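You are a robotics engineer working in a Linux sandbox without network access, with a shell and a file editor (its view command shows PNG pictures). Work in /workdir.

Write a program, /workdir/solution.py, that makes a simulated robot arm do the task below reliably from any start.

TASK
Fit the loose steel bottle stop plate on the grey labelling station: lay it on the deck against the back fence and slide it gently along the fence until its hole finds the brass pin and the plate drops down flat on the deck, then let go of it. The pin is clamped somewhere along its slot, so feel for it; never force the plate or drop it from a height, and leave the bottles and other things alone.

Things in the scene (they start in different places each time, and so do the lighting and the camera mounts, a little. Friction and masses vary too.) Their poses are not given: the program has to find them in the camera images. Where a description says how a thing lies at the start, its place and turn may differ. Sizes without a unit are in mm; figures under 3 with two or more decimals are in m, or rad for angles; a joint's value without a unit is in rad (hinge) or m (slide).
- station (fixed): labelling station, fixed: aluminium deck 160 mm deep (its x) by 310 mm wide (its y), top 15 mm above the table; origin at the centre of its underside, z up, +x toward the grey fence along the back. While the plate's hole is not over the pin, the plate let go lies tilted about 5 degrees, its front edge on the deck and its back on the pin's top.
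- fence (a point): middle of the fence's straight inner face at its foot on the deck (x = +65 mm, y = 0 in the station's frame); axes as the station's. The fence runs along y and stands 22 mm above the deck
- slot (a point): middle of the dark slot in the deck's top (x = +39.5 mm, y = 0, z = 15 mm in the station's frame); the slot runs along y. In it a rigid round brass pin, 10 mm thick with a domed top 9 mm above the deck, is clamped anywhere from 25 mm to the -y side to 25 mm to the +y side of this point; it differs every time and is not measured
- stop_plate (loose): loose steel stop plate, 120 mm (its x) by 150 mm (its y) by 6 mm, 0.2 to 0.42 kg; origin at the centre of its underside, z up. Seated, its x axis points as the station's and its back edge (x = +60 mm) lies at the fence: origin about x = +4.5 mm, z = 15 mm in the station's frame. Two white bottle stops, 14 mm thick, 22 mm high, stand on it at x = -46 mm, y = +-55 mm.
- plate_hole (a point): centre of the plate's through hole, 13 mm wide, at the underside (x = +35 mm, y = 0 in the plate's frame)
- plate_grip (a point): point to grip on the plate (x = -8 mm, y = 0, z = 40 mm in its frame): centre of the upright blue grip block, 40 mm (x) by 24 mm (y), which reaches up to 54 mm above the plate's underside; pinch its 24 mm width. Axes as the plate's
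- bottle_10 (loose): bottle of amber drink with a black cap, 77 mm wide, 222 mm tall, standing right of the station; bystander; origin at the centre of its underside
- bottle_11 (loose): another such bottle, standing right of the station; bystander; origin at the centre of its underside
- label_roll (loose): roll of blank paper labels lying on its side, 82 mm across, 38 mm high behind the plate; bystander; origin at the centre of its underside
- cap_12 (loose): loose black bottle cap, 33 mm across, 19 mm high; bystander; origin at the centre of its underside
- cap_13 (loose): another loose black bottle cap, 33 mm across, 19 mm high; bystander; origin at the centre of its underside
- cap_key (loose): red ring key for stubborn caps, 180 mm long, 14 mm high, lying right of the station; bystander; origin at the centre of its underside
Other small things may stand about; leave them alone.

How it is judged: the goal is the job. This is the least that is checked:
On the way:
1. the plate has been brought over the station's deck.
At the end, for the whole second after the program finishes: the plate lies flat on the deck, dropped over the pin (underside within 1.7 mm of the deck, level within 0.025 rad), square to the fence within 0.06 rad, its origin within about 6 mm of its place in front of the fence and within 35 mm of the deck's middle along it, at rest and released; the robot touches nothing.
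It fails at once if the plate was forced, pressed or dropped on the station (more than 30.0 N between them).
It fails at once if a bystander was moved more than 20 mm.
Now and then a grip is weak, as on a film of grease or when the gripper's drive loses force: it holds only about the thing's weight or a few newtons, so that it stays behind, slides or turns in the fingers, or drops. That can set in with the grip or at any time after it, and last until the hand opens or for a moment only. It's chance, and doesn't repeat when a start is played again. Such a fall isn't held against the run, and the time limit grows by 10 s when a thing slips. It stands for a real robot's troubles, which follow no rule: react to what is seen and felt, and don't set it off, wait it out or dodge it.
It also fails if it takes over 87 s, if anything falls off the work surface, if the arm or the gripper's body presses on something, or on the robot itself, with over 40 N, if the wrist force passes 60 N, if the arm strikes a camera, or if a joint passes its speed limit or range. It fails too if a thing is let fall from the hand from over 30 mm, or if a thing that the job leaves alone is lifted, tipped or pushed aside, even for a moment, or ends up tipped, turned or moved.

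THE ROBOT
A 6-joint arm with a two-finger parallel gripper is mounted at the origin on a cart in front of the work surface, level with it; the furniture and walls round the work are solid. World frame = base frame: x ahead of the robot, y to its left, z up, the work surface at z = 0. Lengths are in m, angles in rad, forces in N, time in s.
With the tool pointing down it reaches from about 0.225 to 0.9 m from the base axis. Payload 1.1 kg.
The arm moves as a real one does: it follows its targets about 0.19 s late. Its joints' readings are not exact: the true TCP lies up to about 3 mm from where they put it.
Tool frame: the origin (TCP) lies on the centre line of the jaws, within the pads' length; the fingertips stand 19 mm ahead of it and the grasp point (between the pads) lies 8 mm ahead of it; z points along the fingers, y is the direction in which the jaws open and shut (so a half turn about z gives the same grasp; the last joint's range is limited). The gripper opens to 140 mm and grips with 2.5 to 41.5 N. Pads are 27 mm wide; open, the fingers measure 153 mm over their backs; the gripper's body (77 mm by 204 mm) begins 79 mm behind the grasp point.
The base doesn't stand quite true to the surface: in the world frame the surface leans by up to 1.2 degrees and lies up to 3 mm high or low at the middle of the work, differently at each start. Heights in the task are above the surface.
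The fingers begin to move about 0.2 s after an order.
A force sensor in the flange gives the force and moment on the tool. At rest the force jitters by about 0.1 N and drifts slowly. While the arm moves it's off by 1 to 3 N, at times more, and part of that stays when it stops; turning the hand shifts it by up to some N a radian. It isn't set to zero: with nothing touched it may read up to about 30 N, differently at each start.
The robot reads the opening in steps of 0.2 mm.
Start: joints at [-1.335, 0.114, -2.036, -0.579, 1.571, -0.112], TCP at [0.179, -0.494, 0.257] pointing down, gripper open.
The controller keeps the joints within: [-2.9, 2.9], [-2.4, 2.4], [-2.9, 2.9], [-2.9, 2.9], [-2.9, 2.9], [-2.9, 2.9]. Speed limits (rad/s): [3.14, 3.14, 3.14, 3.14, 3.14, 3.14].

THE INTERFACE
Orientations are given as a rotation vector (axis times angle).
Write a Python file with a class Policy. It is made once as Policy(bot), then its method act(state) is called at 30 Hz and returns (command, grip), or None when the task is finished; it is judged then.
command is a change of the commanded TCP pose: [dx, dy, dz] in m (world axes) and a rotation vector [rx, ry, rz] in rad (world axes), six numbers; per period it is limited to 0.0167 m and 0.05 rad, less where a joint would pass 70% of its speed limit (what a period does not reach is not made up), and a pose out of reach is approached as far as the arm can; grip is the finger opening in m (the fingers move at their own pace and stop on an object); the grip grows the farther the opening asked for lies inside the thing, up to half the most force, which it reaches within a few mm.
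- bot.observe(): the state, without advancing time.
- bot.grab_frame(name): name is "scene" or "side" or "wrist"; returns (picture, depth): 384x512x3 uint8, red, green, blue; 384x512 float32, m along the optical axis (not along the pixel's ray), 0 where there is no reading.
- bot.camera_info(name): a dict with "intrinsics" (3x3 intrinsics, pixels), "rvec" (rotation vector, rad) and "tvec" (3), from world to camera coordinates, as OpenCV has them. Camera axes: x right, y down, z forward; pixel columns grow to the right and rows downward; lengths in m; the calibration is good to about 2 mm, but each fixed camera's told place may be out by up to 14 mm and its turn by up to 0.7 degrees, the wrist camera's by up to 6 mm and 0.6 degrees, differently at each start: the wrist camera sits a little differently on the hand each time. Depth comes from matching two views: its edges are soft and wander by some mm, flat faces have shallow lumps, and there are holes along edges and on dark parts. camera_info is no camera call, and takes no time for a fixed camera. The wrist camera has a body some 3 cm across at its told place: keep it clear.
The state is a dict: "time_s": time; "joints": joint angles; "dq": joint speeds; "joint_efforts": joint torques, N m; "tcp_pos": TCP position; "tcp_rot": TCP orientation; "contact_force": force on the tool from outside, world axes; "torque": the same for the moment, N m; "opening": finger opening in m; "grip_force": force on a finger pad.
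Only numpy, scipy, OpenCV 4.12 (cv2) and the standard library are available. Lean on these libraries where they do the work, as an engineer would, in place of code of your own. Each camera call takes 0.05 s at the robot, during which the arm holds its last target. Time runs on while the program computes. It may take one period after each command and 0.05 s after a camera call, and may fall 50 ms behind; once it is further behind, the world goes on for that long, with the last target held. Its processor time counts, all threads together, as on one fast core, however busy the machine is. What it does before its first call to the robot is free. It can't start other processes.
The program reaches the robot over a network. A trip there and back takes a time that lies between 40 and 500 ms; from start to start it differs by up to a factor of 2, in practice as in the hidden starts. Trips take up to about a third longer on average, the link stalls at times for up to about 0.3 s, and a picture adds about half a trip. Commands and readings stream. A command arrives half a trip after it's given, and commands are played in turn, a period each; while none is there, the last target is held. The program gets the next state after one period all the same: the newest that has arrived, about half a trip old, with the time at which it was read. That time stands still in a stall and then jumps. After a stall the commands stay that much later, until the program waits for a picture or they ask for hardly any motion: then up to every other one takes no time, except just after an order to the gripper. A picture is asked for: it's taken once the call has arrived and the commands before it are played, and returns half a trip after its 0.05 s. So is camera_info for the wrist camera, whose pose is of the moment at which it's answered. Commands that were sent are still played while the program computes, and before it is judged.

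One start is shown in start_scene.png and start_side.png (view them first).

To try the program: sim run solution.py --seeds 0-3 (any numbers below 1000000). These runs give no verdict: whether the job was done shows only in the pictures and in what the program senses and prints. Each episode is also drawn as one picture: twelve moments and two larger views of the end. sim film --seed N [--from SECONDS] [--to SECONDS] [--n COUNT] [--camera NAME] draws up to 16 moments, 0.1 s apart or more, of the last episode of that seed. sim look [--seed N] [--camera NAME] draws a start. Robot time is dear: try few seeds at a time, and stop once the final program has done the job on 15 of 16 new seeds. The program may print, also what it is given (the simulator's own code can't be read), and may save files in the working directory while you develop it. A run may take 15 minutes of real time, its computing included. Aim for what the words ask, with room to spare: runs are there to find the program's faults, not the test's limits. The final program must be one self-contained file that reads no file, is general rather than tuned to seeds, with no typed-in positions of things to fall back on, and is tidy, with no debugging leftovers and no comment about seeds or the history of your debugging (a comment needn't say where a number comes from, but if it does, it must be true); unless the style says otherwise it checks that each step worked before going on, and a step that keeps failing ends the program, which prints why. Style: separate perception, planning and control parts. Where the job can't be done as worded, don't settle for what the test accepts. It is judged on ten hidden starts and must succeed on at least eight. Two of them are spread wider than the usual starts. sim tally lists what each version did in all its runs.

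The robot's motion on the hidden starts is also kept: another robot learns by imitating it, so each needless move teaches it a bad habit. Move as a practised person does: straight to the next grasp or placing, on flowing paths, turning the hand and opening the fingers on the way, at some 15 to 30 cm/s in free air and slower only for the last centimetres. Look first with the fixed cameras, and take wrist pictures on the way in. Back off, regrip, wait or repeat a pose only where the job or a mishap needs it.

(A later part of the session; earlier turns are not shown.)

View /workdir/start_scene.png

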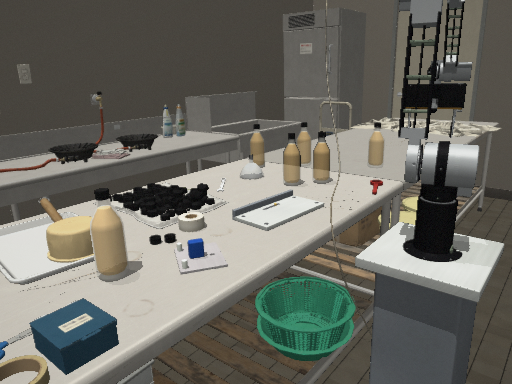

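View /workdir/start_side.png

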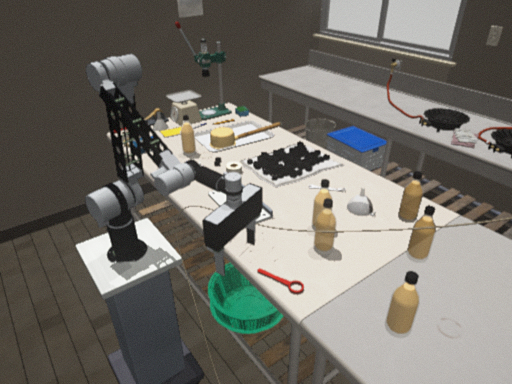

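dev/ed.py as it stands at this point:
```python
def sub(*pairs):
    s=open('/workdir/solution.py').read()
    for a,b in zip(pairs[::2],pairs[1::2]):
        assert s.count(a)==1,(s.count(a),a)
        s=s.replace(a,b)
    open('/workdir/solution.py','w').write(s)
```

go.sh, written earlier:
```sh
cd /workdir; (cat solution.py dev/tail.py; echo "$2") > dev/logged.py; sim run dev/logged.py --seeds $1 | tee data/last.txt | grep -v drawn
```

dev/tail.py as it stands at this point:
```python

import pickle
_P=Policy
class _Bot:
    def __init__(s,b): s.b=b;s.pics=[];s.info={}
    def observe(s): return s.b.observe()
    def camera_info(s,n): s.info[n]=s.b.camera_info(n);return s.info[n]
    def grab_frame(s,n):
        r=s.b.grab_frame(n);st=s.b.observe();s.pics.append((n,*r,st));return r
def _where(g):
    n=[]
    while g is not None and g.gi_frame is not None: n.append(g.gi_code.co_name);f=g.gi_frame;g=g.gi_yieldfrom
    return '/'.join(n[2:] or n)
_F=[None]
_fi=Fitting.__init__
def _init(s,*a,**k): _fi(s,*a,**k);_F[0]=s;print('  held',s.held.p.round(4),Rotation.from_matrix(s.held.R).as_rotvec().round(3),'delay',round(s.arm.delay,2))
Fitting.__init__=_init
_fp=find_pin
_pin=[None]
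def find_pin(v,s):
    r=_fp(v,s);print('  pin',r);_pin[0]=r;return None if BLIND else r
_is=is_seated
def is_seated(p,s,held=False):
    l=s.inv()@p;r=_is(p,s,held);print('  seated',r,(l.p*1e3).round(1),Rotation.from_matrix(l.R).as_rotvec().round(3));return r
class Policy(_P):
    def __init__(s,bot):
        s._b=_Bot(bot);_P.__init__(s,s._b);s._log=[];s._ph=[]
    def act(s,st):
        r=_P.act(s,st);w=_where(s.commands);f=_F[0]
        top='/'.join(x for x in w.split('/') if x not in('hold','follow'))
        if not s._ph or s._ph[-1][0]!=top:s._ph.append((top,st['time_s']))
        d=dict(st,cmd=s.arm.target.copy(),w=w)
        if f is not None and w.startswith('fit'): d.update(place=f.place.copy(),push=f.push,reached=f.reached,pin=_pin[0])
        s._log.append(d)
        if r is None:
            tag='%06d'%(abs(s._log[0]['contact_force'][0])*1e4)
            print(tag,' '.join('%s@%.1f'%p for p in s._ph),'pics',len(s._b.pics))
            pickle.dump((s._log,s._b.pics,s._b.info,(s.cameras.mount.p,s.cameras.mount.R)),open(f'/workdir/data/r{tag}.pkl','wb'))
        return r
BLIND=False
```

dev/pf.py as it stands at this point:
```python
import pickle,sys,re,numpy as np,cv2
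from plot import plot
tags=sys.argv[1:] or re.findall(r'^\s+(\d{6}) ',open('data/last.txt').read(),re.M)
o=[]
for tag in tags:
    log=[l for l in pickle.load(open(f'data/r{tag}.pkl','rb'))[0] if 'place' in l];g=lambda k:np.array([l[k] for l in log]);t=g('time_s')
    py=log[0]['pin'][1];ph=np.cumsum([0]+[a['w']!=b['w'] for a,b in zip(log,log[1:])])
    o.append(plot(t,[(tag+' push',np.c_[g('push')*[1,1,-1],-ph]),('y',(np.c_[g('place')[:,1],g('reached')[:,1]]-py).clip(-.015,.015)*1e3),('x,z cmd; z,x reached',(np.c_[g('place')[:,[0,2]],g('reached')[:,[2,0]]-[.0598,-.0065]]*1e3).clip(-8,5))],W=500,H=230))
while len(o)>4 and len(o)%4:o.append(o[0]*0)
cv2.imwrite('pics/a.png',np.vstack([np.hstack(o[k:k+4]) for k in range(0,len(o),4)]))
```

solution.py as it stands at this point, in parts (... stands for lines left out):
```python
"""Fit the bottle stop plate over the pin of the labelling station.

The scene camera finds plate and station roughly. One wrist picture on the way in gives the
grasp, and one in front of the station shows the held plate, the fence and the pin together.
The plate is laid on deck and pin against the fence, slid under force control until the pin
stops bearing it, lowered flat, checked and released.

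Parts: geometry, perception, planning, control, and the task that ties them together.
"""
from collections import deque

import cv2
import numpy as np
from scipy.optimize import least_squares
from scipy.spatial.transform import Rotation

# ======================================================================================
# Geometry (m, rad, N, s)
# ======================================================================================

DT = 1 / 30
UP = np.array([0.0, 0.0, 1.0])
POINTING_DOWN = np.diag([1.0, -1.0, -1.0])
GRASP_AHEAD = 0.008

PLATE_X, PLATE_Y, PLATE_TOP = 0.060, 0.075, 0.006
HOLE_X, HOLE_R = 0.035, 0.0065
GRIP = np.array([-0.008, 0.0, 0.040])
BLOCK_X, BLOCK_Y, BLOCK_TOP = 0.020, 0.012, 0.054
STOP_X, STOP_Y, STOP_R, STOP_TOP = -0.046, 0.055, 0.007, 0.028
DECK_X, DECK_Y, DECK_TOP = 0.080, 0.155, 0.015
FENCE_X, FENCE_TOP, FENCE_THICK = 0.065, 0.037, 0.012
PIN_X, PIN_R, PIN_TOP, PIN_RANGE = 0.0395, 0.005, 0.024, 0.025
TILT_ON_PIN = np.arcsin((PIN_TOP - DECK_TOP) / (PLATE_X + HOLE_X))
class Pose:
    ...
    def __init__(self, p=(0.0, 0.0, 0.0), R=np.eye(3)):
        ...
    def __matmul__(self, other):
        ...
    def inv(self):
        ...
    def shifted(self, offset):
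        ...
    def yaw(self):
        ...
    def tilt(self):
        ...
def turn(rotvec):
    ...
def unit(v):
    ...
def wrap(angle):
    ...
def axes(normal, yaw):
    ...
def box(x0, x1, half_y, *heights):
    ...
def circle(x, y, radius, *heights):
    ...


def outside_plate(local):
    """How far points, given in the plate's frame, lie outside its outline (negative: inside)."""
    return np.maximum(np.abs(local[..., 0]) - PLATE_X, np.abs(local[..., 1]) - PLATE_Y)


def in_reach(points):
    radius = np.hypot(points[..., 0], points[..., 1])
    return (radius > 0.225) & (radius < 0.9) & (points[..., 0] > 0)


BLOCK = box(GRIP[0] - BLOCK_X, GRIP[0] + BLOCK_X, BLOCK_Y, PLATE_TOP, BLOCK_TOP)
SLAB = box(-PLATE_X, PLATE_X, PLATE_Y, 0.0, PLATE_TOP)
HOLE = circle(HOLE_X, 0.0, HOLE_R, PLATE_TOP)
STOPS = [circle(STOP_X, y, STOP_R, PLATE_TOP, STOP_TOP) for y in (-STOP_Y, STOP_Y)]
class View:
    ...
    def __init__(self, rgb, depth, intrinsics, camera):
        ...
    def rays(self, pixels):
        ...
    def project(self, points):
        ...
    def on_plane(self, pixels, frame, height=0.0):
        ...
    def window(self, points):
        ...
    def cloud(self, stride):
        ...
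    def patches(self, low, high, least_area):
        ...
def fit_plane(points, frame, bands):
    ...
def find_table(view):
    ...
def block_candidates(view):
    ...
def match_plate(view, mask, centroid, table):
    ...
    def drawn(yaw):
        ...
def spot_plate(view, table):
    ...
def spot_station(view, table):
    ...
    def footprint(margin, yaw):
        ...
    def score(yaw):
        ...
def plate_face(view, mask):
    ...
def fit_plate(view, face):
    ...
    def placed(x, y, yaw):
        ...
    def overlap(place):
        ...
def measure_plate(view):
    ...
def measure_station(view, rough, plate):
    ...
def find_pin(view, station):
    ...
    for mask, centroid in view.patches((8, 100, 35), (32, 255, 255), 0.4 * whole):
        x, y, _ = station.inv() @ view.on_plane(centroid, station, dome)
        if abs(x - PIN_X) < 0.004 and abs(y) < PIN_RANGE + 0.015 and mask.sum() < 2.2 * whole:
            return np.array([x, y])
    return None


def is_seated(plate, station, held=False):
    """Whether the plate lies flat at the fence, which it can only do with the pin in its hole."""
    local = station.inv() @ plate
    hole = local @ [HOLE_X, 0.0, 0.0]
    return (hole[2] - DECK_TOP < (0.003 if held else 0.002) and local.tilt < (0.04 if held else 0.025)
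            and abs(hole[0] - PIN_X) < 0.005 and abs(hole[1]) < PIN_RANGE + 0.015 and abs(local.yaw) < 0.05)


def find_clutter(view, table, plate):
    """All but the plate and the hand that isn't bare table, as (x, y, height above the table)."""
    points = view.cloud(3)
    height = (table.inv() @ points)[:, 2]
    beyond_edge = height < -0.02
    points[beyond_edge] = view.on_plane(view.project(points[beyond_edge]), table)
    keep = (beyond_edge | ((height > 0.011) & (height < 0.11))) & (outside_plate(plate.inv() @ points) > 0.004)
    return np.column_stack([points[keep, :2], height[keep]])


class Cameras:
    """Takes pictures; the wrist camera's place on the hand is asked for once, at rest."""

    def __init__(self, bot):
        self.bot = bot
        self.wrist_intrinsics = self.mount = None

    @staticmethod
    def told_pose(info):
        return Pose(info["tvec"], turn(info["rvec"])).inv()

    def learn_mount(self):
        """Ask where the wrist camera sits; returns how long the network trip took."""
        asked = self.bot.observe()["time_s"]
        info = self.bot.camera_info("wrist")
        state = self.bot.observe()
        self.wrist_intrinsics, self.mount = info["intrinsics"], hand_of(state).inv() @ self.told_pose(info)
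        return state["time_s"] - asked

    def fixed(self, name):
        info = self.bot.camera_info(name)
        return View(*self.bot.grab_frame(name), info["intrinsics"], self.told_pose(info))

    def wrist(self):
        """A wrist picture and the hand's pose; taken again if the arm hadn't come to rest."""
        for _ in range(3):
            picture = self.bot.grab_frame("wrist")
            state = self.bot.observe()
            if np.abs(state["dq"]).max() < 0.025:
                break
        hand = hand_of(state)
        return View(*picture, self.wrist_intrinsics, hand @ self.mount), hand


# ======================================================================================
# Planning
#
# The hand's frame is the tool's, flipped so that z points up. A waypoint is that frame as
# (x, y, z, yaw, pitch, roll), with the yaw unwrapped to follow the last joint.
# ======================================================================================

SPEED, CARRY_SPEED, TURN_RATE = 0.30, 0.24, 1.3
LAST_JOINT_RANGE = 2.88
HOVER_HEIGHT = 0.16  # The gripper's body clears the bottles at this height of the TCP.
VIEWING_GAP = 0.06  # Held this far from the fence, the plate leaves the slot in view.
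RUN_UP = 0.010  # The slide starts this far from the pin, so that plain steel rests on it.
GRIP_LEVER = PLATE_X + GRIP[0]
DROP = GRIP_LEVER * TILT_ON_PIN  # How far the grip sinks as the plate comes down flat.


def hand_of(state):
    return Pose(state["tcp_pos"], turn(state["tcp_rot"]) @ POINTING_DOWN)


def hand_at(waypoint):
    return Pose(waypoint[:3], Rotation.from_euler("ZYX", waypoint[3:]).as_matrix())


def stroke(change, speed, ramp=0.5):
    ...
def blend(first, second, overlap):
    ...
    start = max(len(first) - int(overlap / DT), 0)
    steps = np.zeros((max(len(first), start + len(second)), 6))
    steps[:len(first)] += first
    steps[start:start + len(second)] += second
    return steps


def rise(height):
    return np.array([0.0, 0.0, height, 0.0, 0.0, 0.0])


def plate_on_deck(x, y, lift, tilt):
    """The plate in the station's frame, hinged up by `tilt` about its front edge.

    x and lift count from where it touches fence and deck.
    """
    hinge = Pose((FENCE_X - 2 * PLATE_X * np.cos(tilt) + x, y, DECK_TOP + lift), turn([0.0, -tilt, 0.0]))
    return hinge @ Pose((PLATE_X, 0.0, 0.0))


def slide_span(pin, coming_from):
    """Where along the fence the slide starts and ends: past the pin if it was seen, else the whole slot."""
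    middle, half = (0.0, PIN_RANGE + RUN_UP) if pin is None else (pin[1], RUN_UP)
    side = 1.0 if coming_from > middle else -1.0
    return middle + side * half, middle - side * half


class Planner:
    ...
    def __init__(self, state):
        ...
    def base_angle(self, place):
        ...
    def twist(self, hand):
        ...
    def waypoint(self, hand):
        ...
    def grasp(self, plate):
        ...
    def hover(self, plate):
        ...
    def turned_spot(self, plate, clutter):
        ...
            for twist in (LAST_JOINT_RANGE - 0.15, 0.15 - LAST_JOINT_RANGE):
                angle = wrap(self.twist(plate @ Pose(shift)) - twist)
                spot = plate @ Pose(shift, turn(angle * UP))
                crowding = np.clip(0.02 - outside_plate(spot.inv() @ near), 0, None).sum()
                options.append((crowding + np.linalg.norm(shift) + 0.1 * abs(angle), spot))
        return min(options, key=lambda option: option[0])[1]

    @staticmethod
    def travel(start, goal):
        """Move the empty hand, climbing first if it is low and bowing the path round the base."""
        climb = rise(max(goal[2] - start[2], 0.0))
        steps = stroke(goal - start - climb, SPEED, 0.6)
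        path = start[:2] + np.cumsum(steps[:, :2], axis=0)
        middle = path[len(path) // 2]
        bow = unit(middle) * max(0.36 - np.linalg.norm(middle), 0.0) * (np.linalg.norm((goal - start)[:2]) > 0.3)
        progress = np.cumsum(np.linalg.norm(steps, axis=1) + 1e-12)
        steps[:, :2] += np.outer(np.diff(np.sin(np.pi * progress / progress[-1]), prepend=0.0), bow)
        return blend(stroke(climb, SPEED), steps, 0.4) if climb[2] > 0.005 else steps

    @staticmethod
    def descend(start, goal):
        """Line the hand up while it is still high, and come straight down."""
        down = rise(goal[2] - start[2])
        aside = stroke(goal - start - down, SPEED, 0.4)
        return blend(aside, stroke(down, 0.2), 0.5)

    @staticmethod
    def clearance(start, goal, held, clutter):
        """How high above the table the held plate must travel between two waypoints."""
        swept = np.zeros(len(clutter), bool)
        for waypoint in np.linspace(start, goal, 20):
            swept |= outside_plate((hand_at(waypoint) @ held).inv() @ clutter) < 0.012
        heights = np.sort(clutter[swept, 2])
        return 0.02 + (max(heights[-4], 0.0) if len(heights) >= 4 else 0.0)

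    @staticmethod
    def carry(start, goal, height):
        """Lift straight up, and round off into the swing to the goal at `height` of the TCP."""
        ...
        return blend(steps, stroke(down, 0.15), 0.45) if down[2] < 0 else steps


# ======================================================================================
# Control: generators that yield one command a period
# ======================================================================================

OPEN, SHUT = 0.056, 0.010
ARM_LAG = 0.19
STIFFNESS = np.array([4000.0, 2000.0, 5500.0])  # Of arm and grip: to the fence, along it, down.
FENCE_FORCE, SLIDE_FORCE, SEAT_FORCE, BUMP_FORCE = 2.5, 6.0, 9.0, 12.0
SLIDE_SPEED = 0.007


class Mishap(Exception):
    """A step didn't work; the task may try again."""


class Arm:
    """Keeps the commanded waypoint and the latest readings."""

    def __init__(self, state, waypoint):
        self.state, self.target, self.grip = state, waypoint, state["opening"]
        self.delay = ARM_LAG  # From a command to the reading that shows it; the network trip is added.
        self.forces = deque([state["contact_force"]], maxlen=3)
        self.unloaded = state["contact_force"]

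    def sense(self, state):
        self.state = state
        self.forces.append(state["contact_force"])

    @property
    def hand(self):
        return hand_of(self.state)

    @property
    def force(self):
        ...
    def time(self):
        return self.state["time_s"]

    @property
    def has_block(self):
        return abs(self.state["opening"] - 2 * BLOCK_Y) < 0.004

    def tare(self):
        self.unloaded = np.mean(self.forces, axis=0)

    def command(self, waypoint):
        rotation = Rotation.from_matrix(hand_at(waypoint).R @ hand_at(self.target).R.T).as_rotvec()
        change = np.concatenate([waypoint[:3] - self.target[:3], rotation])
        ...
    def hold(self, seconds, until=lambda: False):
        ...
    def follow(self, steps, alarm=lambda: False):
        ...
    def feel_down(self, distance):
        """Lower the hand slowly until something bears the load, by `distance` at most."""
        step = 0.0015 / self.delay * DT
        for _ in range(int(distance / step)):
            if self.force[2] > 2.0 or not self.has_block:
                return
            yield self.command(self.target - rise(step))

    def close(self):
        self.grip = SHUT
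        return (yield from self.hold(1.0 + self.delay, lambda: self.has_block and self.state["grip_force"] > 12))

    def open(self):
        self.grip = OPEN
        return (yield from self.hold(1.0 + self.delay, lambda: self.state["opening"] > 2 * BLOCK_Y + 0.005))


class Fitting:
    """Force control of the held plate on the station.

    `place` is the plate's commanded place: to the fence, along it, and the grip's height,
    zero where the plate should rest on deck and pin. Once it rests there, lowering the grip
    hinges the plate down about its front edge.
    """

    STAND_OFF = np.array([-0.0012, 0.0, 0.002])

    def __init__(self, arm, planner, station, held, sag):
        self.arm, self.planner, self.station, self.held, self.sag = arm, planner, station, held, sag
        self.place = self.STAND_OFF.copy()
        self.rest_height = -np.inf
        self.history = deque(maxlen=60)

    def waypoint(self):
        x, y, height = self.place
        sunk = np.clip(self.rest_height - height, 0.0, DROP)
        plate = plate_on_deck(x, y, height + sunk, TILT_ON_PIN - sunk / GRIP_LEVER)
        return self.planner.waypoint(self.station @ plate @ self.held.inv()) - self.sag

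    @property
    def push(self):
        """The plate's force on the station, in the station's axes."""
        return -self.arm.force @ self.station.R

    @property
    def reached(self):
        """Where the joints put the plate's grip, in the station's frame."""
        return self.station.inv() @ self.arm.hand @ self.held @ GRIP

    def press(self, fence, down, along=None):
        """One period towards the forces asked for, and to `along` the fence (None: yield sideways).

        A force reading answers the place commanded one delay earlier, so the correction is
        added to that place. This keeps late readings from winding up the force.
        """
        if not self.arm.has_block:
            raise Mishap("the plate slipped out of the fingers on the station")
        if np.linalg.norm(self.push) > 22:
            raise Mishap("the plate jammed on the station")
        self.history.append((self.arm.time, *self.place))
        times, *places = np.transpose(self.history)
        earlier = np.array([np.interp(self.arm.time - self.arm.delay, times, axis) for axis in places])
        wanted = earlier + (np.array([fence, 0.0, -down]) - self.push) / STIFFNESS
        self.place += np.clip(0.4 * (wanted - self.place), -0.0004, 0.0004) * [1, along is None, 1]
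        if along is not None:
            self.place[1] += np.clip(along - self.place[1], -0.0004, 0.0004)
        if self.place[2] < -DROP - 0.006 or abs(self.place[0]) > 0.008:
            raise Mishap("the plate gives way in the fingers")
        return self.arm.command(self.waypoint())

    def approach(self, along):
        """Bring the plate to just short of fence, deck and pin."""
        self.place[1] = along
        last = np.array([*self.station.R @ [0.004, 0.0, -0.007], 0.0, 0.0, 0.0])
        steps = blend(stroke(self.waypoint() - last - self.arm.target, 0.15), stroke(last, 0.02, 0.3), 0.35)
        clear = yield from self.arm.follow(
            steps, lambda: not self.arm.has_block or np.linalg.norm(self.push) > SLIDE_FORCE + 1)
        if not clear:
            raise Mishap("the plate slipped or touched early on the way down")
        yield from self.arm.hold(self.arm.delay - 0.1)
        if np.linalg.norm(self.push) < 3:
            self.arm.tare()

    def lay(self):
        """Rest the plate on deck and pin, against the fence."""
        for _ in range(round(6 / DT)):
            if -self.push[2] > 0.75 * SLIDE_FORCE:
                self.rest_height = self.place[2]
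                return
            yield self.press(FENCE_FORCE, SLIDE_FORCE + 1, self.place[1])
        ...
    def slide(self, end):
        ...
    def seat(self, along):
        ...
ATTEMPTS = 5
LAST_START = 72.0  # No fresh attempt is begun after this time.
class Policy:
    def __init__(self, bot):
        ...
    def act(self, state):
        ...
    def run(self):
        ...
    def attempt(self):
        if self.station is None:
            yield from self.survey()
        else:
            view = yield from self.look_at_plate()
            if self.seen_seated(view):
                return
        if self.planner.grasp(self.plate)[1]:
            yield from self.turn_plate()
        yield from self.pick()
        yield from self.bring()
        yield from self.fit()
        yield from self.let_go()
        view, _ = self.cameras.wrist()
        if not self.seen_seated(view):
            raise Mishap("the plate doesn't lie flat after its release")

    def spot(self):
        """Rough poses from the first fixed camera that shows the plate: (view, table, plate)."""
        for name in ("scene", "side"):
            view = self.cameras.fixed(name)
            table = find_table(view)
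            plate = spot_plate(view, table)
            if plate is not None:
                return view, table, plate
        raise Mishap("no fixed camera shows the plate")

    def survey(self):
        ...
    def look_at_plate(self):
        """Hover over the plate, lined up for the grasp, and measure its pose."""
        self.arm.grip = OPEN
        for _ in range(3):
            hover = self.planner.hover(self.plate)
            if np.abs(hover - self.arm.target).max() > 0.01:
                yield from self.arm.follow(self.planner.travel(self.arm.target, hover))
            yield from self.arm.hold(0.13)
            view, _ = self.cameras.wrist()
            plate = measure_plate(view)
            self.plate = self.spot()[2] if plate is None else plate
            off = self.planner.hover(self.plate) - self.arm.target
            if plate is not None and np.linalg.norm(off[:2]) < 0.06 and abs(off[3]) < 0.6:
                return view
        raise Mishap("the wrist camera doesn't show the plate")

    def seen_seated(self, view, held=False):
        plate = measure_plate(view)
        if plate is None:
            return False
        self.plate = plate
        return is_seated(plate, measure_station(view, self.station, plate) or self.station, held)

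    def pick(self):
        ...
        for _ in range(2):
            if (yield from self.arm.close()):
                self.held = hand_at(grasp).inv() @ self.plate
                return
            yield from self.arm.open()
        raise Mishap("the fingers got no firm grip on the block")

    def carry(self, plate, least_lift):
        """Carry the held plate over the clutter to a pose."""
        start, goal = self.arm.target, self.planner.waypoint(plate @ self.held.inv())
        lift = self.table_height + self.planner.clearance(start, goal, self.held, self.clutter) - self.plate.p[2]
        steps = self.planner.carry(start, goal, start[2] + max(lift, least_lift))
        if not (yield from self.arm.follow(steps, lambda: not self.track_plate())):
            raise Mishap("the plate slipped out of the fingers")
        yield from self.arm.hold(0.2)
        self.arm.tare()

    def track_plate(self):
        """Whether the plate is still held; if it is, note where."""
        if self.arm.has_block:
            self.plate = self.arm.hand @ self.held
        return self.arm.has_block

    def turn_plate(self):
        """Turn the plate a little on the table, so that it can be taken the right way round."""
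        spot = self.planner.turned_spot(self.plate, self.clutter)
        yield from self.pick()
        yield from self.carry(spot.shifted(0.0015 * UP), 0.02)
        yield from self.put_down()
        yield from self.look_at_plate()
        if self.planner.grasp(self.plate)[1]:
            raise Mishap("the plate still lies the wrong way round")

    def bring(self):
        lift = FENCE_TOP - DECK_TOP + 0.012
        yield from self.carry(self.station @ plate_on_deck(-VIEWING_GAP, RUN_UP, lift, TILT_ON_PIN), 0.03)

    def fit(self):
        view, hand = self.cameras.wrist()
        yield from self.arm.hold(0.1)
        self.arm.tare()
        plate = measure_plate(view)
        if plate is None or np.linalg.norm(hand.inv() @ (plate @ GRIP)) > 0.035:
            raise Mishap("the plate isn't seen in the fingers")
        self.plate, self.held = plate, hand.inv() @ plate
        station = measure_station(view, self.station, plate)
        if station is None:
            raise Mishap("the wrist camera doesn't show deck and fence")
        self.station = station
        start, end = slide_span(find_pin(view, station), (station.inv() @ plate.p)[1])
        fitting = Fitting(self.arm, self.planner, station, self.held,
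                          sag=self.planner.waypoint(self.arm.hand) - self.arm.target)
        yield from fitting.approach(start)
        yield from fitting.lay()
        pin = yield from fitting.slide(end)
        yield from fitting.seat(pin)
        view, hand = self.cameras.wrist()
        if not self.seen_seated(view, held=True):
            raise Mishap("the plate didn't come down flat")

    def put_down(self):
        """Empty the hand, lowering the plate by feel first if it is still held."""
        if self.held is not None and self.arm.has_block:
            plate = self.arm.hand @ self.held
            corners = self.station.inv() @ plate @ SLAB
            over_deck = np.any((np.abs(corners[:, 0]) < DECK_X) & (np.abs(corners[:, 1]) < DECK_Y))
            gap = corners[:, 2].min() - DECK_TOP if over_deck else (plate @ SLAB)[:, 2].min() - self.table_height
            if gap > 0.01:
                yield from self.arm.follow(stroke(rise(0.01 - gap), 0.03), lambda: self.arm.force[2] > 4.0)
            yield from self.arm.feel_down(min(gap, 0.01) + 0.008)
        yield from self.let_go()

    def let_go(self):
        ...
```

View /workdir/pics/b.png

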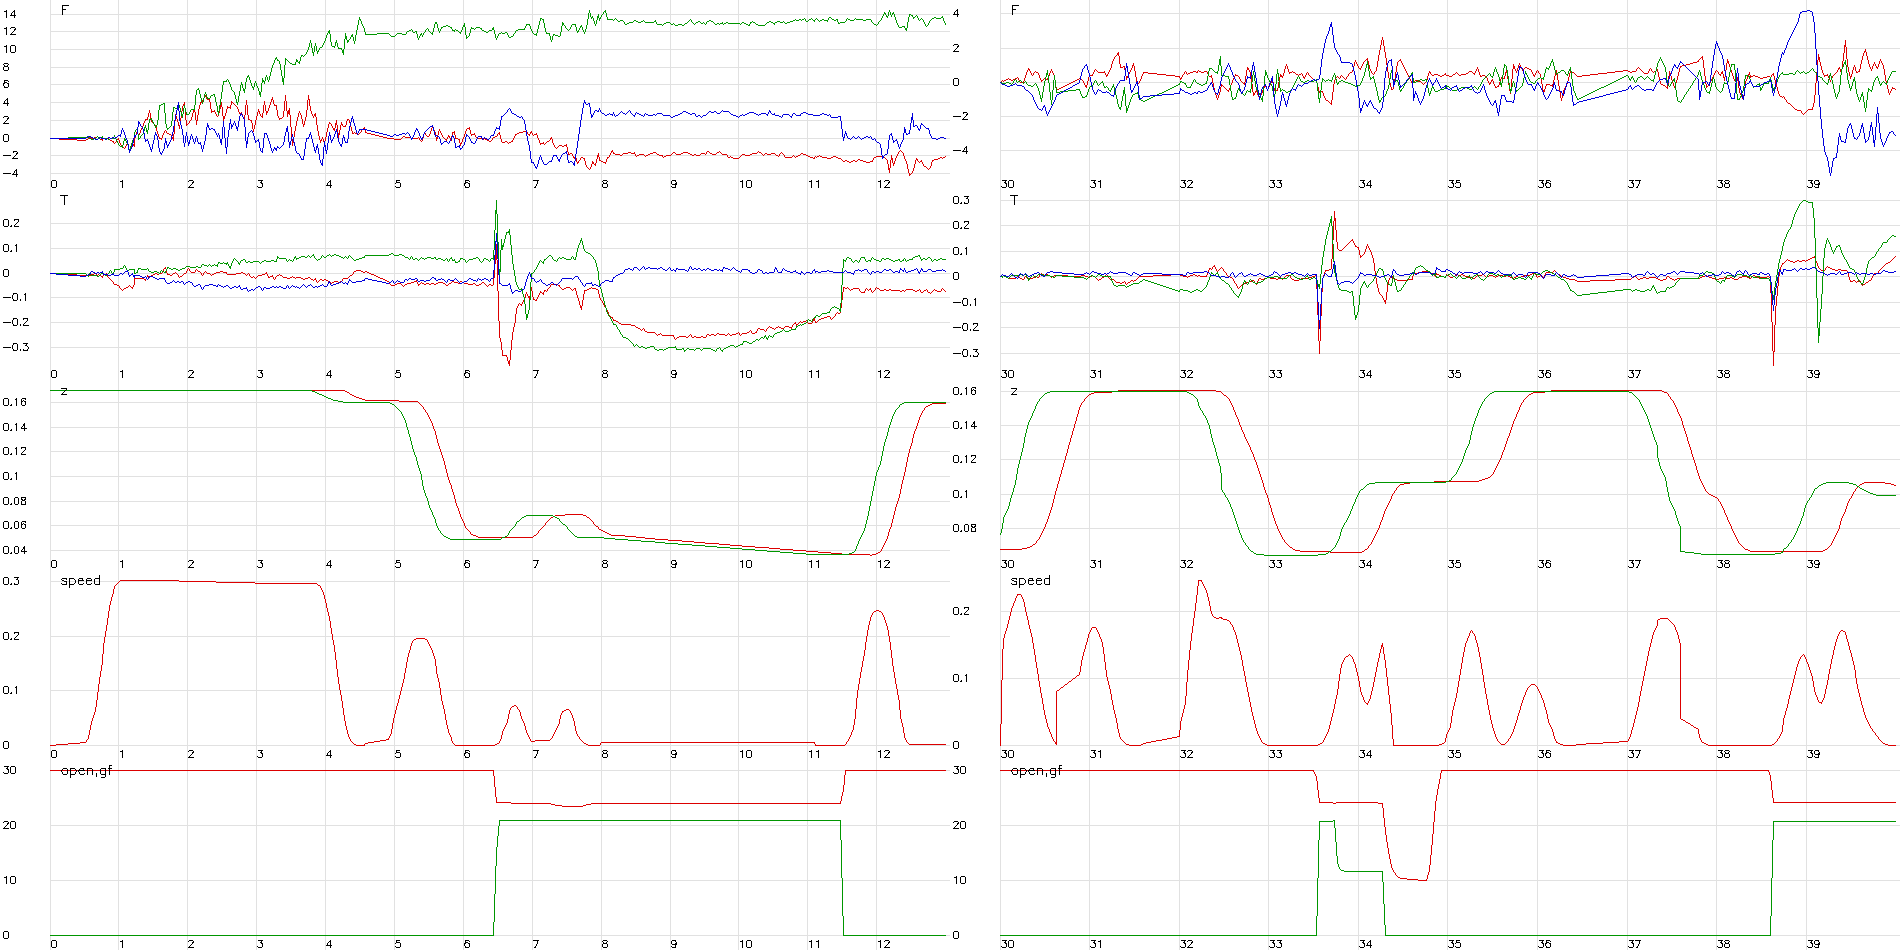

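```bash
cd /workdir/dev; python3 - <<'E'
from ed import sub
s=open('../solution.py').read()
def between(a,b): i=s.index(a);return s[i:s.index(b,i)]
sub(between('class Fitting:','# ======================================================================================\n# Task'),'''class Fitting:
    """Guarded moves of the plate on the station.

    `place` is the plate's commanded place in the station's axes; x and z count from where
    it should touch the fence and rest on deck and pin.
    """

    STAND_OFF = np.array([-0.0007, 0.0, 0.002])

    def __init__(self, arm, planner, station, held):
        self.arm, self.planner, self.station, self.held = arm, planner, station, held
        self.sag = planner.waypoint(arm.hand) - arm.target
        self.place = self.STAND_OFF.copy()

    def waypoint(self):
        return self.planner.waypoint(self.station @ plate_on_pin(*self.place) @ self.held.inv()) - self.sag

    @property
    def push(self):
        """The hand's force on the station, in the station's axes."""
        return -self.arm.force @ self.station.R

    def step(self, change):
        if np.linalg.norm(self.push) > JAM_FORCE:
            raise Mishap("the plate jammed on the station")
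        self.place += change
        return self.arm.command(self.waypoint())

    def approach(self, along):
        """Bring the plate to just short of fence, deck and pin."""
        self.place[1] = along
        last = np.array([*self.station.R @ [0.004, 0.0, -0.006], 0.0, 0.0, 0.0])
        steps = blend(stroke(self.waypoint() - last - self.arm.target, 0.15), stroke(last, 0.02, 0.3), 0.35)
        clear = yield from self.arm.follow(
            steps, lambda: not self.arm.has_block or np.linalg.norm(self.push) > 2 * TOUCH_FORCE)
        if not clear:
            raise Mishap("the plate slipped or touched early on the way down")

    def lay(self):
        """Creep towards fence and deck until each is felt."""
        inward = np.array([1.0, 0.0, -1.0])
        seeking = inward != 0
        while seeking.any():
            if not self.arm.has_block or (self.place * inward).max() > 0.006:
                raise Mishap("the plate gave way in the fingers before fence and deck were felt")
            yield self.step(inward * seeking * self.arm.creep)
            seeking &= self.push * inward < [FENCE_FORCE, np.inf, TOUCH_FORCE]

    def slide(self, end, stop_force):
        """Guide the plate along the fence until something stops it; False if nothing does."""
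        direction = np.sign(end - self.place[1])
        while (end - self.place[1]) * direction > 0:
            if self.push[1] * direction > stop_force:
                return True
            # The hand drifts towards the fence, so that the pad's drag keeps the plate against it.
            lean = 0.2 if self.place[0] < 0.005 else 0.0
            yield self.step(np.array([lean, direction, 0.0]) * 2 * self.arm.creep)
        return False

    def relax(self):
        """Take back the travel that was already on its way when the stop was felt."""
        change = np.array([0.0, -np.sign(self.push[1]) * 2 * OVERRUN, 0.0])
        for _ in range(4):
            yield self.step(change / 4)


''',
between('STIFFNESS =','\n\nclass Mishap'),'''OVERRUN = 0.0014  # How far a creeping move may run on before a touch is felt.
FENCE_FORCE, TOUCH_FORCE, BUMP_FORCE, JAM_FORCE = 2.0, 3.5, 12.0, 22.0
''',
'OPEN, SHUT = 0.056, 0.010','OPEN, LOOSE, SHUT = 0.056, 0.0248, 0.010',
between('def plate_on_deck','def slide_span'),'''def plate_on_pin(x, y, z):
    """The plate in the station's frame, moved by (x, y, z) from lying on deck and pin at the fence."""
    front_edge = (FENCE_X - 2 * PLATE_X * np.cos(TILT_ON_PIN) + x, y, DECK_TOP + z)
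    return Pose(front_edge, turn([0.0, -TILT_ON_PIN, 0.0])) @ Pose((PLATE_X, 0.0, 0.0))


''',
"middle - side * half\n","middle - side * (half + 0.006)\n",
between('GRIP_LEVER =','\n\ndef hand_of'),'',
'''    def tare(self):''','''    @property
    def creep(self):
        """The step per period of a move that waits for a touch."""
        return OVERRUN / self.delay * DT

    def tare(self):''',
between('        step = 0.0015 / self.delay','    def close(self)'),'''        for _ in range(int(distance / self.creep)):
            if self.force[2] > 1.5 or not self.has_block:
                return
            yield self.command(self.target - rise(self.creep))

''',
'''    def open(self):''','''    def loosen(self):
        """Keep the pads round the block without squeezing, so that the plate is free to sink."""
        self.grip = LOOSE
        yield from self.hold(0.2)

    def open(self):''',
'''    def sense(self, state):
        self.state = state
''','''    def sense(self, state):
        if state["time_s"] > self.time + 4 * DT:
            self.forces.clear()
        self.state = state
''',
"plate_on_deck(-VIEWING_GAP, RUN_UP, lift, TILT_ON_PIN)","plate_on_pin(-VIEWING_GAP, PIN_RANGE, lift)",
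'''        view, hand = self.cameras.wrist()
        yield from self.arm.hold(0.1)
''','''        view, hand = self.picture(), self.arm.hand
''',
between('        fitting = Fitting(','    def put_down'),'''        fitting = Fitting(self.arm, self.planner, station, self.held)
        yield from fitting.approach(start)
        yield from fitting.lay()
        self.track_plate()
        self.held = None
        yield from self.arm.loosen()
        for stop_force in (TOUCH_FORCE, 2 * TOUCH_FORCE):
            stopped = yield from fitting.slide(end, stop_force)
            if stopped:
                yield from fitting.relax()
            if self.seen_seated(self.picture()):
                return
            if not stopped:
                break
        raise Mishap("the plate didn't drop over the pin")

''',
'''        view, _ = self.cameras.wrist()
        if not self.seen_seated(view):''','''        if not self.seen_seated(self.picture()):''',
'''            yield from self.arm.hold(0.13)
            view, _ = self.cameras.wrist()''','''            view = yield from self.still_picture()''',
'''        yield from self.arm.hold(0.2)
        self.arm.tare()
''','',
'''    def spot(self):''','''    def picture(self):
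        view, state = self.cameras.wrist()
        self.arm.sense(state)
        return view

    def still_picture(self):
        """A wrist picture with the arm at rest, so that the camera's pose is exact."""
        yield from self.arm.hold(0.17)
        for _ in range(3):
            view = self.picture()
            if np.abs(self.arm.state["dq"]).max() < 0.025:
                break
        return view

    def spot(self):''',
between('''        """A wrist picture and the hand's pose; taken''','\n\n# ====='),'''        """A wrist picture and the state read with it."""
        picture = self.bot.grab_frame("wrist")
        state = self.bot.observe()
        return View(*picture, self.wrist_intrinsics, hand_of(state) @ self.mount), state
''',
"def seen_seated(self, view, held=False)","def seen_seated(self, view)",
"or self.station, held)","or self.station)",
"def is_seated(plate, station, held=False)","def is_seated(plate, station)",
"(0.003 if held else 0.002)","0.0017","(0.04 if held else 0.025)","0.025",
"plate = self.arm.hand @ self.held\n            corners","plate = hand_at(self.arm.target) @ self.held\n            corners",
'def rise(height):','''def bowed(steps, bow):
    """A stroke whose path swings out by the level vector `bow` halfway."""
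    progress = np.cumsum(np.linalg.norm(steps, axis=1) + 1e-12)
    swing = np.diff(np.sin(np.pi * progress / progress[-1]), prepend=0.0)
    return steps + np.outer(swing, [*bow, 0.0, 0.0, 0.0, 0.0])


def rise(height):''',
between('        path = start[:2] + np.cumsum','        return blend(stroke(climb'),'''        middle = (start[:2] + goal[:2]) / 2
        least_radius = min(0.36, np.linalg.norm(start[:2]), np.linalg.norm(goal[:2]))
        steps = bowed(steps, unit(middle) * max(least_radius - np.linalg.norm(middle), 0.0))
''',
between('    @staticmethod\n    def clearance','\n\n# ====='),'''    @staticmethod
    def route(start, goal, held, clutter):
        """The swing that takes the held plate over the least clutter: (bow, top of what it crosses)."""
        straight = stroke(goal - start, CARRY_SPEED)
        sideways = np.array([start[1] - goal[1], goal[0] - start[0]])
        clutter = clutter[np.linalg.norm(clutter[:, :2] - (start + goal)[:2] / 2, axis=1)
                          < np.linalg.norm(sideways) / 2 + 0.13]
        options = []
        for share in (0.0, 0.07, -0.07, 0.14, -0.14):
            swept = np.zeros(len(clutter), bool)
            for waypoint in (start + np.cumsum(bowed(straight, share * sideways), axis=0))[::4]:
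                swept |= outside_plate((hand_at(waypoint) @ held).inv() @ clutter) < 0.012
            heights = np.sort(clutter[swept, 2])
            top = max(heights[-4], 0.0) if len(heights) >= 4 else 0.0  # A few stray points don't count.
            options.append((len(heights) + 200 * abs(share), share * sideways, top))
        return min(options, key=lambda option: option[0])[1:]

    @staticmethod
    def carry(start, goal, height, bow):
        """Lift straight up, and round off into the swing to the goal at `height` of the TCP."""
        height = max(height, start[2], goal[2])
        up, down = rise(height - start[2]), rise(goal[2] - height)
        swing = bowed(stroke(goal - start - up - down, CARRY_SPEED, 0.6), bow)
        steps = blend(stroke(up, 0.2), swing, 0.35)
        return blend(steps, stroke(down, 0.15), 0.45) if down[2] < 0 else steps
''',
between('        lift = self.table_height + self.planner.clearance','        if not (yield from self.arm.follow(steps, lambda: not self.track'),'''        bow, top = self.planner.route(start, goal, self.held, clutter)
        lift = max(self.table_height + top - self.plate.p[2], 0.0) + CLEARANCE
        steps = self.planner.carry(start, goal, start[2] + lift, bow)
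''',
"def carry(self, plate, least_lift)","def carry(self, plate, clutter)",
"0.0015 * UP), 0.02)","0.0015 * UP), self.clutter)",
"lift), 0.03)","lift), self.clutter[~on_station])",
'''        lift = FENCE_TOP - DECK_TOP + 0.012
''','''        """Carry the plate to in front of the fence, higher than any part of the station."""
        on_station = over_deck(self.station.inv() @ self.clutter, margin=0.015)
        lift = FENCE_TOP - DECK_TOP + 0.012
''',
'def in_reach(points):','''def over_deck(local, margin=0.0):
    """Which points, given in the station's frame, lie within its outline."""
    return (np.abs(local[..., 0]) < DECK_X + margin) & (np.abs(local[..., 1]) < DECK_Y + margin)


def in_reach(points):''',
between('            over_deck = np.any','            if gap > 0.01'),'''            if over_deck(corners).any():
                gap = corners[:, 2].min() - DECK_TOP
            else:
                gap = (plate @ SLAB)[:, 2].min() - self.table_height
''',
'VIEWING_GAP = 0.06','CLEARANCE = 0.02\nVIEWING_GAP = 0.06',
'''The plate is laid on deck and pin against the fence, slid under force control until the pin
stops bearing it, lowered flat, checked and released.''','''The plate is laid on deck and pin against the fence by feel. The fingers then ease off and
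guide it along the fence until it sinks over the pin and is felt to stop. It is checked,
released and checked again. After a mishap the plate is looked for and taken up afresh.''')
sub("        view, hand = self.picture(), self.arm.hand\n","        view = yield from self.still_picture()\n        hand = self.arm.hand\n")
t=open('tail.py').read()
t=t.replace("(p,s,held=False)","(p,s)").replace("(p,s,held)","(p,s)").replace("reached=f.reached","reached=f.station.inv()@f.arm.hand@f.held@GRIP")
open('tail.py','w').write(t)
t=open('pf.py').read().replace("[1,1,-1],-ph]","[1,1,-1],-ph,g('grip_force')/4]")
open('pf.py','w').write(t)
E
cd ..; bash dev/go.sh 0-3; python3 dev/pf.py
```

View /workdir/pics/a.png

```text
seed 0: ran (47.18 s, 0.32 s of it while the program computed)
  peaks (forces smoothed over 0.04 s; joint_speed as a share of its limit): {'wrist_N': 27.85, 'joint_speed': 0.28}
  printed:
      pin [0.03971082 0.01550308]
      held [ 0.007  -0.0015 -0.0485] [0.004 0.002 0.001] delay 0.41
    At 11.1 s: the plate jammed on the station.
      seated False [ 3.5  6.  20.5] [-0.001 -0.09   0.   ]
      pin [0.03961731 0.01554707]
      held [ 0.0083 -0.0015 -0.0491] [ 0.003  0.001 -0.   ] delay 0.41
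    At 19.1 s: the plate jammed on the station.
      seated False [ 3.7 26.  20.4] [-0.001 -0.091  0.003]
      pin [0.03964926 0.01537116]
      held [ 0.009  -0.0016 -0.0484] [0.004 0.    0.004] delay 0.41
    At 27.7 s: the plate jammed on the station.
      seated False [ 3.7 25.7 20.5] [-0.001 -0.09   0.005]
      pin [0.03968609 0.01592665]
      held [ 0.0092 -0.0016 -0.0486] [ 0.004 -0.005 -0.002] delay 0.41
    At 36.1 s: the plate jammed on the station.
      seated False [ 3.9 26.7 20.5] [-0.    -0.092  0.003]
      pin [0.03959452 0.01548174]
      held [ 0.0084 -0.0016 -0.0489] [0.003 0.001 0.002] delay 0.41
    At 44.2 s: the plate jammed on the station.
    Giving up: the plate could not be fitted, for the reasons above.
    064357 survey/look_at_plate@0.0 survey/look_at_plate/still_picture@3.8 pick@3.9 pick/close@5.2 bring/carry@5.8 fit/still_picture@8.2 fit/approach@8.4 fit/lay@10.0 fit/loosen@10.8 fit/slide@11.0 let_go/open@11.1 let_go@11.5 look_at_plate@12.3 look_at_plate/still_picture@13.0 pick@13.2 pick/close@14.4 bring/carry@14.9 fit/still_picture@16.1 fit/approach@16.3 fit/lay@17.7 fit/loosen@18.8 fit/slide@19.0 let_go/open@19.1 let_go@19.5 look_at_plate@20.3 look_at_plate/still_picture@21.0 pick@21.2 pick/close@22.4 bring/carry@23.1 fit/still_picture@24.1 fit/approach@24.4 fit/lay@26.0 fit/loosen@27.4 fit/slide@27.6 let_go/open@27.7 let_go@28.2 look_at_plate@29.1 look_at_plate/still_picture@29.8 pick@29.9 pick/close@31.3 bring/carry@32.0 fit/still_picture@33.2 fit/approach@33.3 fit/lay@34.8 fit/loosen@35.9 fit/slide@36.0 let_go/open@36.1 let_go@36.5 look_at_plate@37.4 look_at_plate/still_picture@38.0 pick@38.2 pick/close@39.4 bring/carry@40.0 fit/still_picture@41.2 fit/approach@41.4 fit/lay@42.9 fit/loosen@43.9 fit/slide@44.1 let_go/open@44.2 let_go@44.8 @45.6 pics 11
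seed 1: ran (55.95 s, 0.31 s of it while the program computed)
  peaks (forces smoothed over 0.04 s; joint_speed as a share of its limit): {'wrist_N': 31.65, 'joint_speed': 0.56}
  printed:
      pin [ 0.03982303 -0.00943029]
      held [ 0.0085  0.0042 -0.0496] [ 0.001  0.001 -0.003] delay 0.34
    At 21.0 s: the plate jammed on the station.
      seated False [ 3.7 -0.6 20.5] [ 0.001 -0.092 -0.006]
      pin [ 0.03999285 -0.0093319 ]
      held [ 0.0037  0.0042 -0.0546] [0.004 0.09  0.003] delay 0.34
    At 29.0 s: the plate jammed on the station.
      seated False [ 2.7  1.9 20.4] [-0.    -0.092 -0.004]
      pin [ 0.03970072 -0.00941043]
      held [ 0.0084  0.0041 -0.0498] [ 0.001  0.005 -0.   ] delay 0.34
    At 37.2 s: the plate jammed on the station.
      seated False [ 6.2  1.2 20.8] [-0.001 -0.093 -0.001]
      pin [ 0.03993711 -0.00938893]
      held [ 0.0054  0.0041 -0.0498] [0.001 0.003 0.001] delay 0.34
    At 45.2 s: the plate jammed on the station.
      seated False [ 3.9  0.8 20.5] [-0.001 -0.091  0.001]
      pin [ 0.03979008 -0.00913417]
      held [ 0.0083  0.0042 -0.0499] [0.001 0.002 0.001] delay 0.34
    At 53.2 s: the plate jammed on the station.
    Giving up: the plate could not be fitted, for the reasons above.
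    018085 survey/look_at_plate@0.0 survey/look_at_plate/still_picture@4.5 turn_plate/pick@4.6 turn_plate/pick/close@6.0 turn_plate/carry@6.5 turn_plate/put_down/feel_down@7.9 turn_plate/put_down/let_go/open@8.7 turn_plate/put_down/let_go@9.1 turn_plate/look_at_plate@10.1 turn_plate/look_at_plate/still_picture@13.1 pick@13.3 pick/close@14.6 bring/carry@15.2 fit/still_picture@18.0 fit/approach@18.2 fit/lay@20.0 fit/loosen@20.7 fit/slide@20.9 let_go/open@21.0 let_go@21.4 look_at_plate@22.3 look_at_plate/still_picture@22.9 pick@23.1 pick/close@24.3 bring/carry@24.9 fit/still_picture@26.1 fit/approach@26.2 fit/lay@27.7 fit/loosen@28.8 let_go/open@29.0 let_go@29.5 look_at_plate@30.3 look_at_plate/still_picture@31.0 pick@31.2 pick/close@32.6 bring/carry@33.2 fit/still_picture@34.4 fit/approach@34.5 fit/lay@36.1 fit/loosen@37.0 fit/slide@37.2 let_go/open@37.2 let_go@37.6 look_at_plate@38.5 look_at_plate/still_picture@39.1 pick@39.3 pick/close@40.6 bring/carry@41.2 fit/still_picture@42.4 fit/approach@42.5 fit/lay@44.0 fit/loosen@45.0 fit/slide@45.2 let_go/open@45.2 let_go@45.7 look_at_plate@46.5 look_at_plate/still_picture@47.2 pick@47.3 pick/close@48.6 bring/carry@49.2 fit/still_picture@50.4 fit/approach@50.5 fit/lay@52.0 fit/loosen@52.9 fit/slide@53.1 let_go/open@53.2 let_go@53.6 @54.5 pics 14
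seed 2: ran (48.06 s, 0.39 s of it while the program computed)
  peaks (forces smoothed over 0.04 s; joint_speed as a share of its limit): {'wrist_N': 37.15, 'joint_speed': 0.27}
  printed:
      pin [0.03956265 0.00513057]
      held [ 0.0071 -0.0011 -0.0496] [-0.002  0.004 -0.001] delay 0.32
    At 11.4 s: the plate jammed on the station.
      seated False [ 3.3 14.2 20.5] [ 0.    -0.091 -0.003]
      pin [0.03963628 0.0051256 ]
      held [ 0.0083 -0.0009 -0.0499] [-0.001  0.001  0.   ] delay 0.32
    At 19.6 s: the plate jammed on the station.
      seated False [ 2.9 14.2 20.4] [ 0.001 -0.092 -0.003]
      pin [0.03969343 0.00502743]
      held [ 0.0082 -0.0009 -0.0498] [-0.001  0.003 -0.002] delay 0.32
    At 28.0 s: the plate jammed on the station.
      seated False [ 3.3 14.  20.4] [ 0.    -0.091  0.   ]
      pin [0.03988581 0.00479957]
      held [ 0.0079 -0.0008 -0.0498] [-0.     0.004  0.004] delay 0.32
    At 36.5 s: the plate jammed on the station.
      seated False [ 3.7 14.3 20.5] [ 0.    -0.092 -0.003]
      pin [0.03953174 0.00497348]
      held [ 0.0077 -0.0009 -0.0498] [-0.001  0.004  0.001] delay 0.32
    At 45.0 s: the plate jammed on the station.
    Giving up: the plate could not be fitted, for the reasons above.
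    004818 survey/look_at_plate@0.0 survey/look_at_plate/still_picture@4.3 pick@4.4 pick/close@5.7 bring/carry@6.3 fit/still_picture@8.7 fit/approach@8.9 fit/lay@10.4 fit/loosen@11.2 let_go/open@11.4 let_go@11.8 look_at_plate@12.7 look_at_plate/still_picture@13.3 pick@13.6 pick/close@14.8 bring/carry@15.4 fit/still_picture@16.6 fit/approach@16.7 fit/lay@18.3 fit/loosen@19.2 fit/slide@19.4 let_go/open@19.6 let_go@20.1 look_at_plate@21.0 look_at_plate/still_picture@21.7 pick@21.8 pick/close@23.4 bring/carry@23.9 fit/still_picture@25.1 fit/approach@25.2 fit/lay@26.7 fit/loosen@27.7 let_go/open@28.0 let_go@28.5 look_at_plate@29.4 look_at_plate/still_picture@30.0 pick@30.2 pick/close@31.9 bring/carry@32.5 fit/still_picture@33.7 fit/approach@33.8 fit/lay@35.3 fit/loosen@36.3 fit/slide@36.5 let_go/open@36.5 let_go@37.0 look_at_plate@37.8 look_at_plate/still_picture@38.5 pick@38.6 pick/close@40.2 bring/carry@40.8 fit/still_picture@41.9 fit/approach@42.1 fit/lay@43.6 fit/loosen@44.7 fit/slide@44.9 let_go/open@45.0 let_go@45.6 @46.5 pics 14
seed 3: ran (49.54 s, 0.18 s of it while the program computed)
  peaks (forces smoothed over 0.04 s; joint_speed as a share of its limit): {'wrist_N': 25.92, 'joint_speed': 0.24}
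  printed:
      pin [0.03964945 0.00226121]
      held [ 0.0069 -0.0001 -0.0496] [0.002 0.004 0.001] delay 0.42
    At 11.8 s: the plate jammed on the station.
      seated False [ 4.1  9.2 20.5] [ 0.    -0.092 -0.007]
      pin [0.03963176 0.00210759]
      held [ 0.0081  0.     -0.0493] [ 0.003 -0.     0.006] delay 0.42
    At 20.6 s: the plate jammed on the station.
      seated False [ 4.1 13.1 20.4] [-0.    -0.092 -0.002]
      pin [0.03998938 0.00195288]
      held [ 0.0084 -0.0001 -0.0492] [ 0.002 -0.     0.003] delay 0.42
    At 29.3 s: the plate jammed on the station.
      seated False [ 3.5 12.4 20.5] [-0.    -0.091 -0.008]
      pin [0.03955491 0.00203306]
      held [ 0.0083  0.0001 -0.0493] [ 0.003 -0.001  0.005] delay 0.42
    At 38.0 s: the plate jammed on the station.
      seated False [ 3.1 12.4 20.4] [-0.    -0.092 -0.008]
      pin [0.04000748 0.00238451]
      held [ 0.0083  0.0001 -0.0495] [0.003 0.    0.004] delay 0.42
    At 46.6 s: the plate jammed on the station.
    Giving up: the plate could not be fitted, for the reasons above.
    058183 survey/look_at_plate@0.0 survey/look_at_plate/still_picture@4.1 pick@4.2 pick/close@5.7 bring/carry@6.3 fit/still_picture@8.7 fit/approach@8.9 fit/lay@10.4 fit/loosen@11.3 fit/slide@11.5 let_go/open@11.8 let_go@12.3 look_at_plate@13.1 look_at_plate/still_picture@13.8 pick@14.0 pick/close@15.4 bring/carry@16.2 fit/still_picture@17.4 fit/approach@17.5 fit/lay@19.1 fit/loosen@20.3 fit/slide@20.5 let_go/open@20.6 let_go@21.1 look_at_plate@22.0 look_at_plate/still_picture@22.7 pick@22.8 pick/close@24.2 bring/carry@24.8 fit/still_picture@26.0 fit/approach@26.1 fit/lay@27.8 fit/loosen@29.0 fit/slide@29.2 let_go/open@29.3 let_go@29.9 look_at_plate@30.7 look_at_plate/still_picture@31.4 pick@31.6 pick/close@32.9 bring/carry@33.6 fit/still_picture@34.7 fit/approach@34.9 fit/lay@36.5 fit/loosen@37.7 fit/slide@37.9 let_go/open@38.0 let_go@38.5 look_at_plate@39.3 look_at_plate/still_picture@40.0 pick@40.2 pick/close@41.5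 bring/carry@42.2 fit/still_picture@43.3 fit/approach@43.5 fit/lay@45.0 fit/loosen@46.3 fit/slide@46.5 let_go/open@46.6 let_go@47.1 @48.0 pics 11
4 run
```

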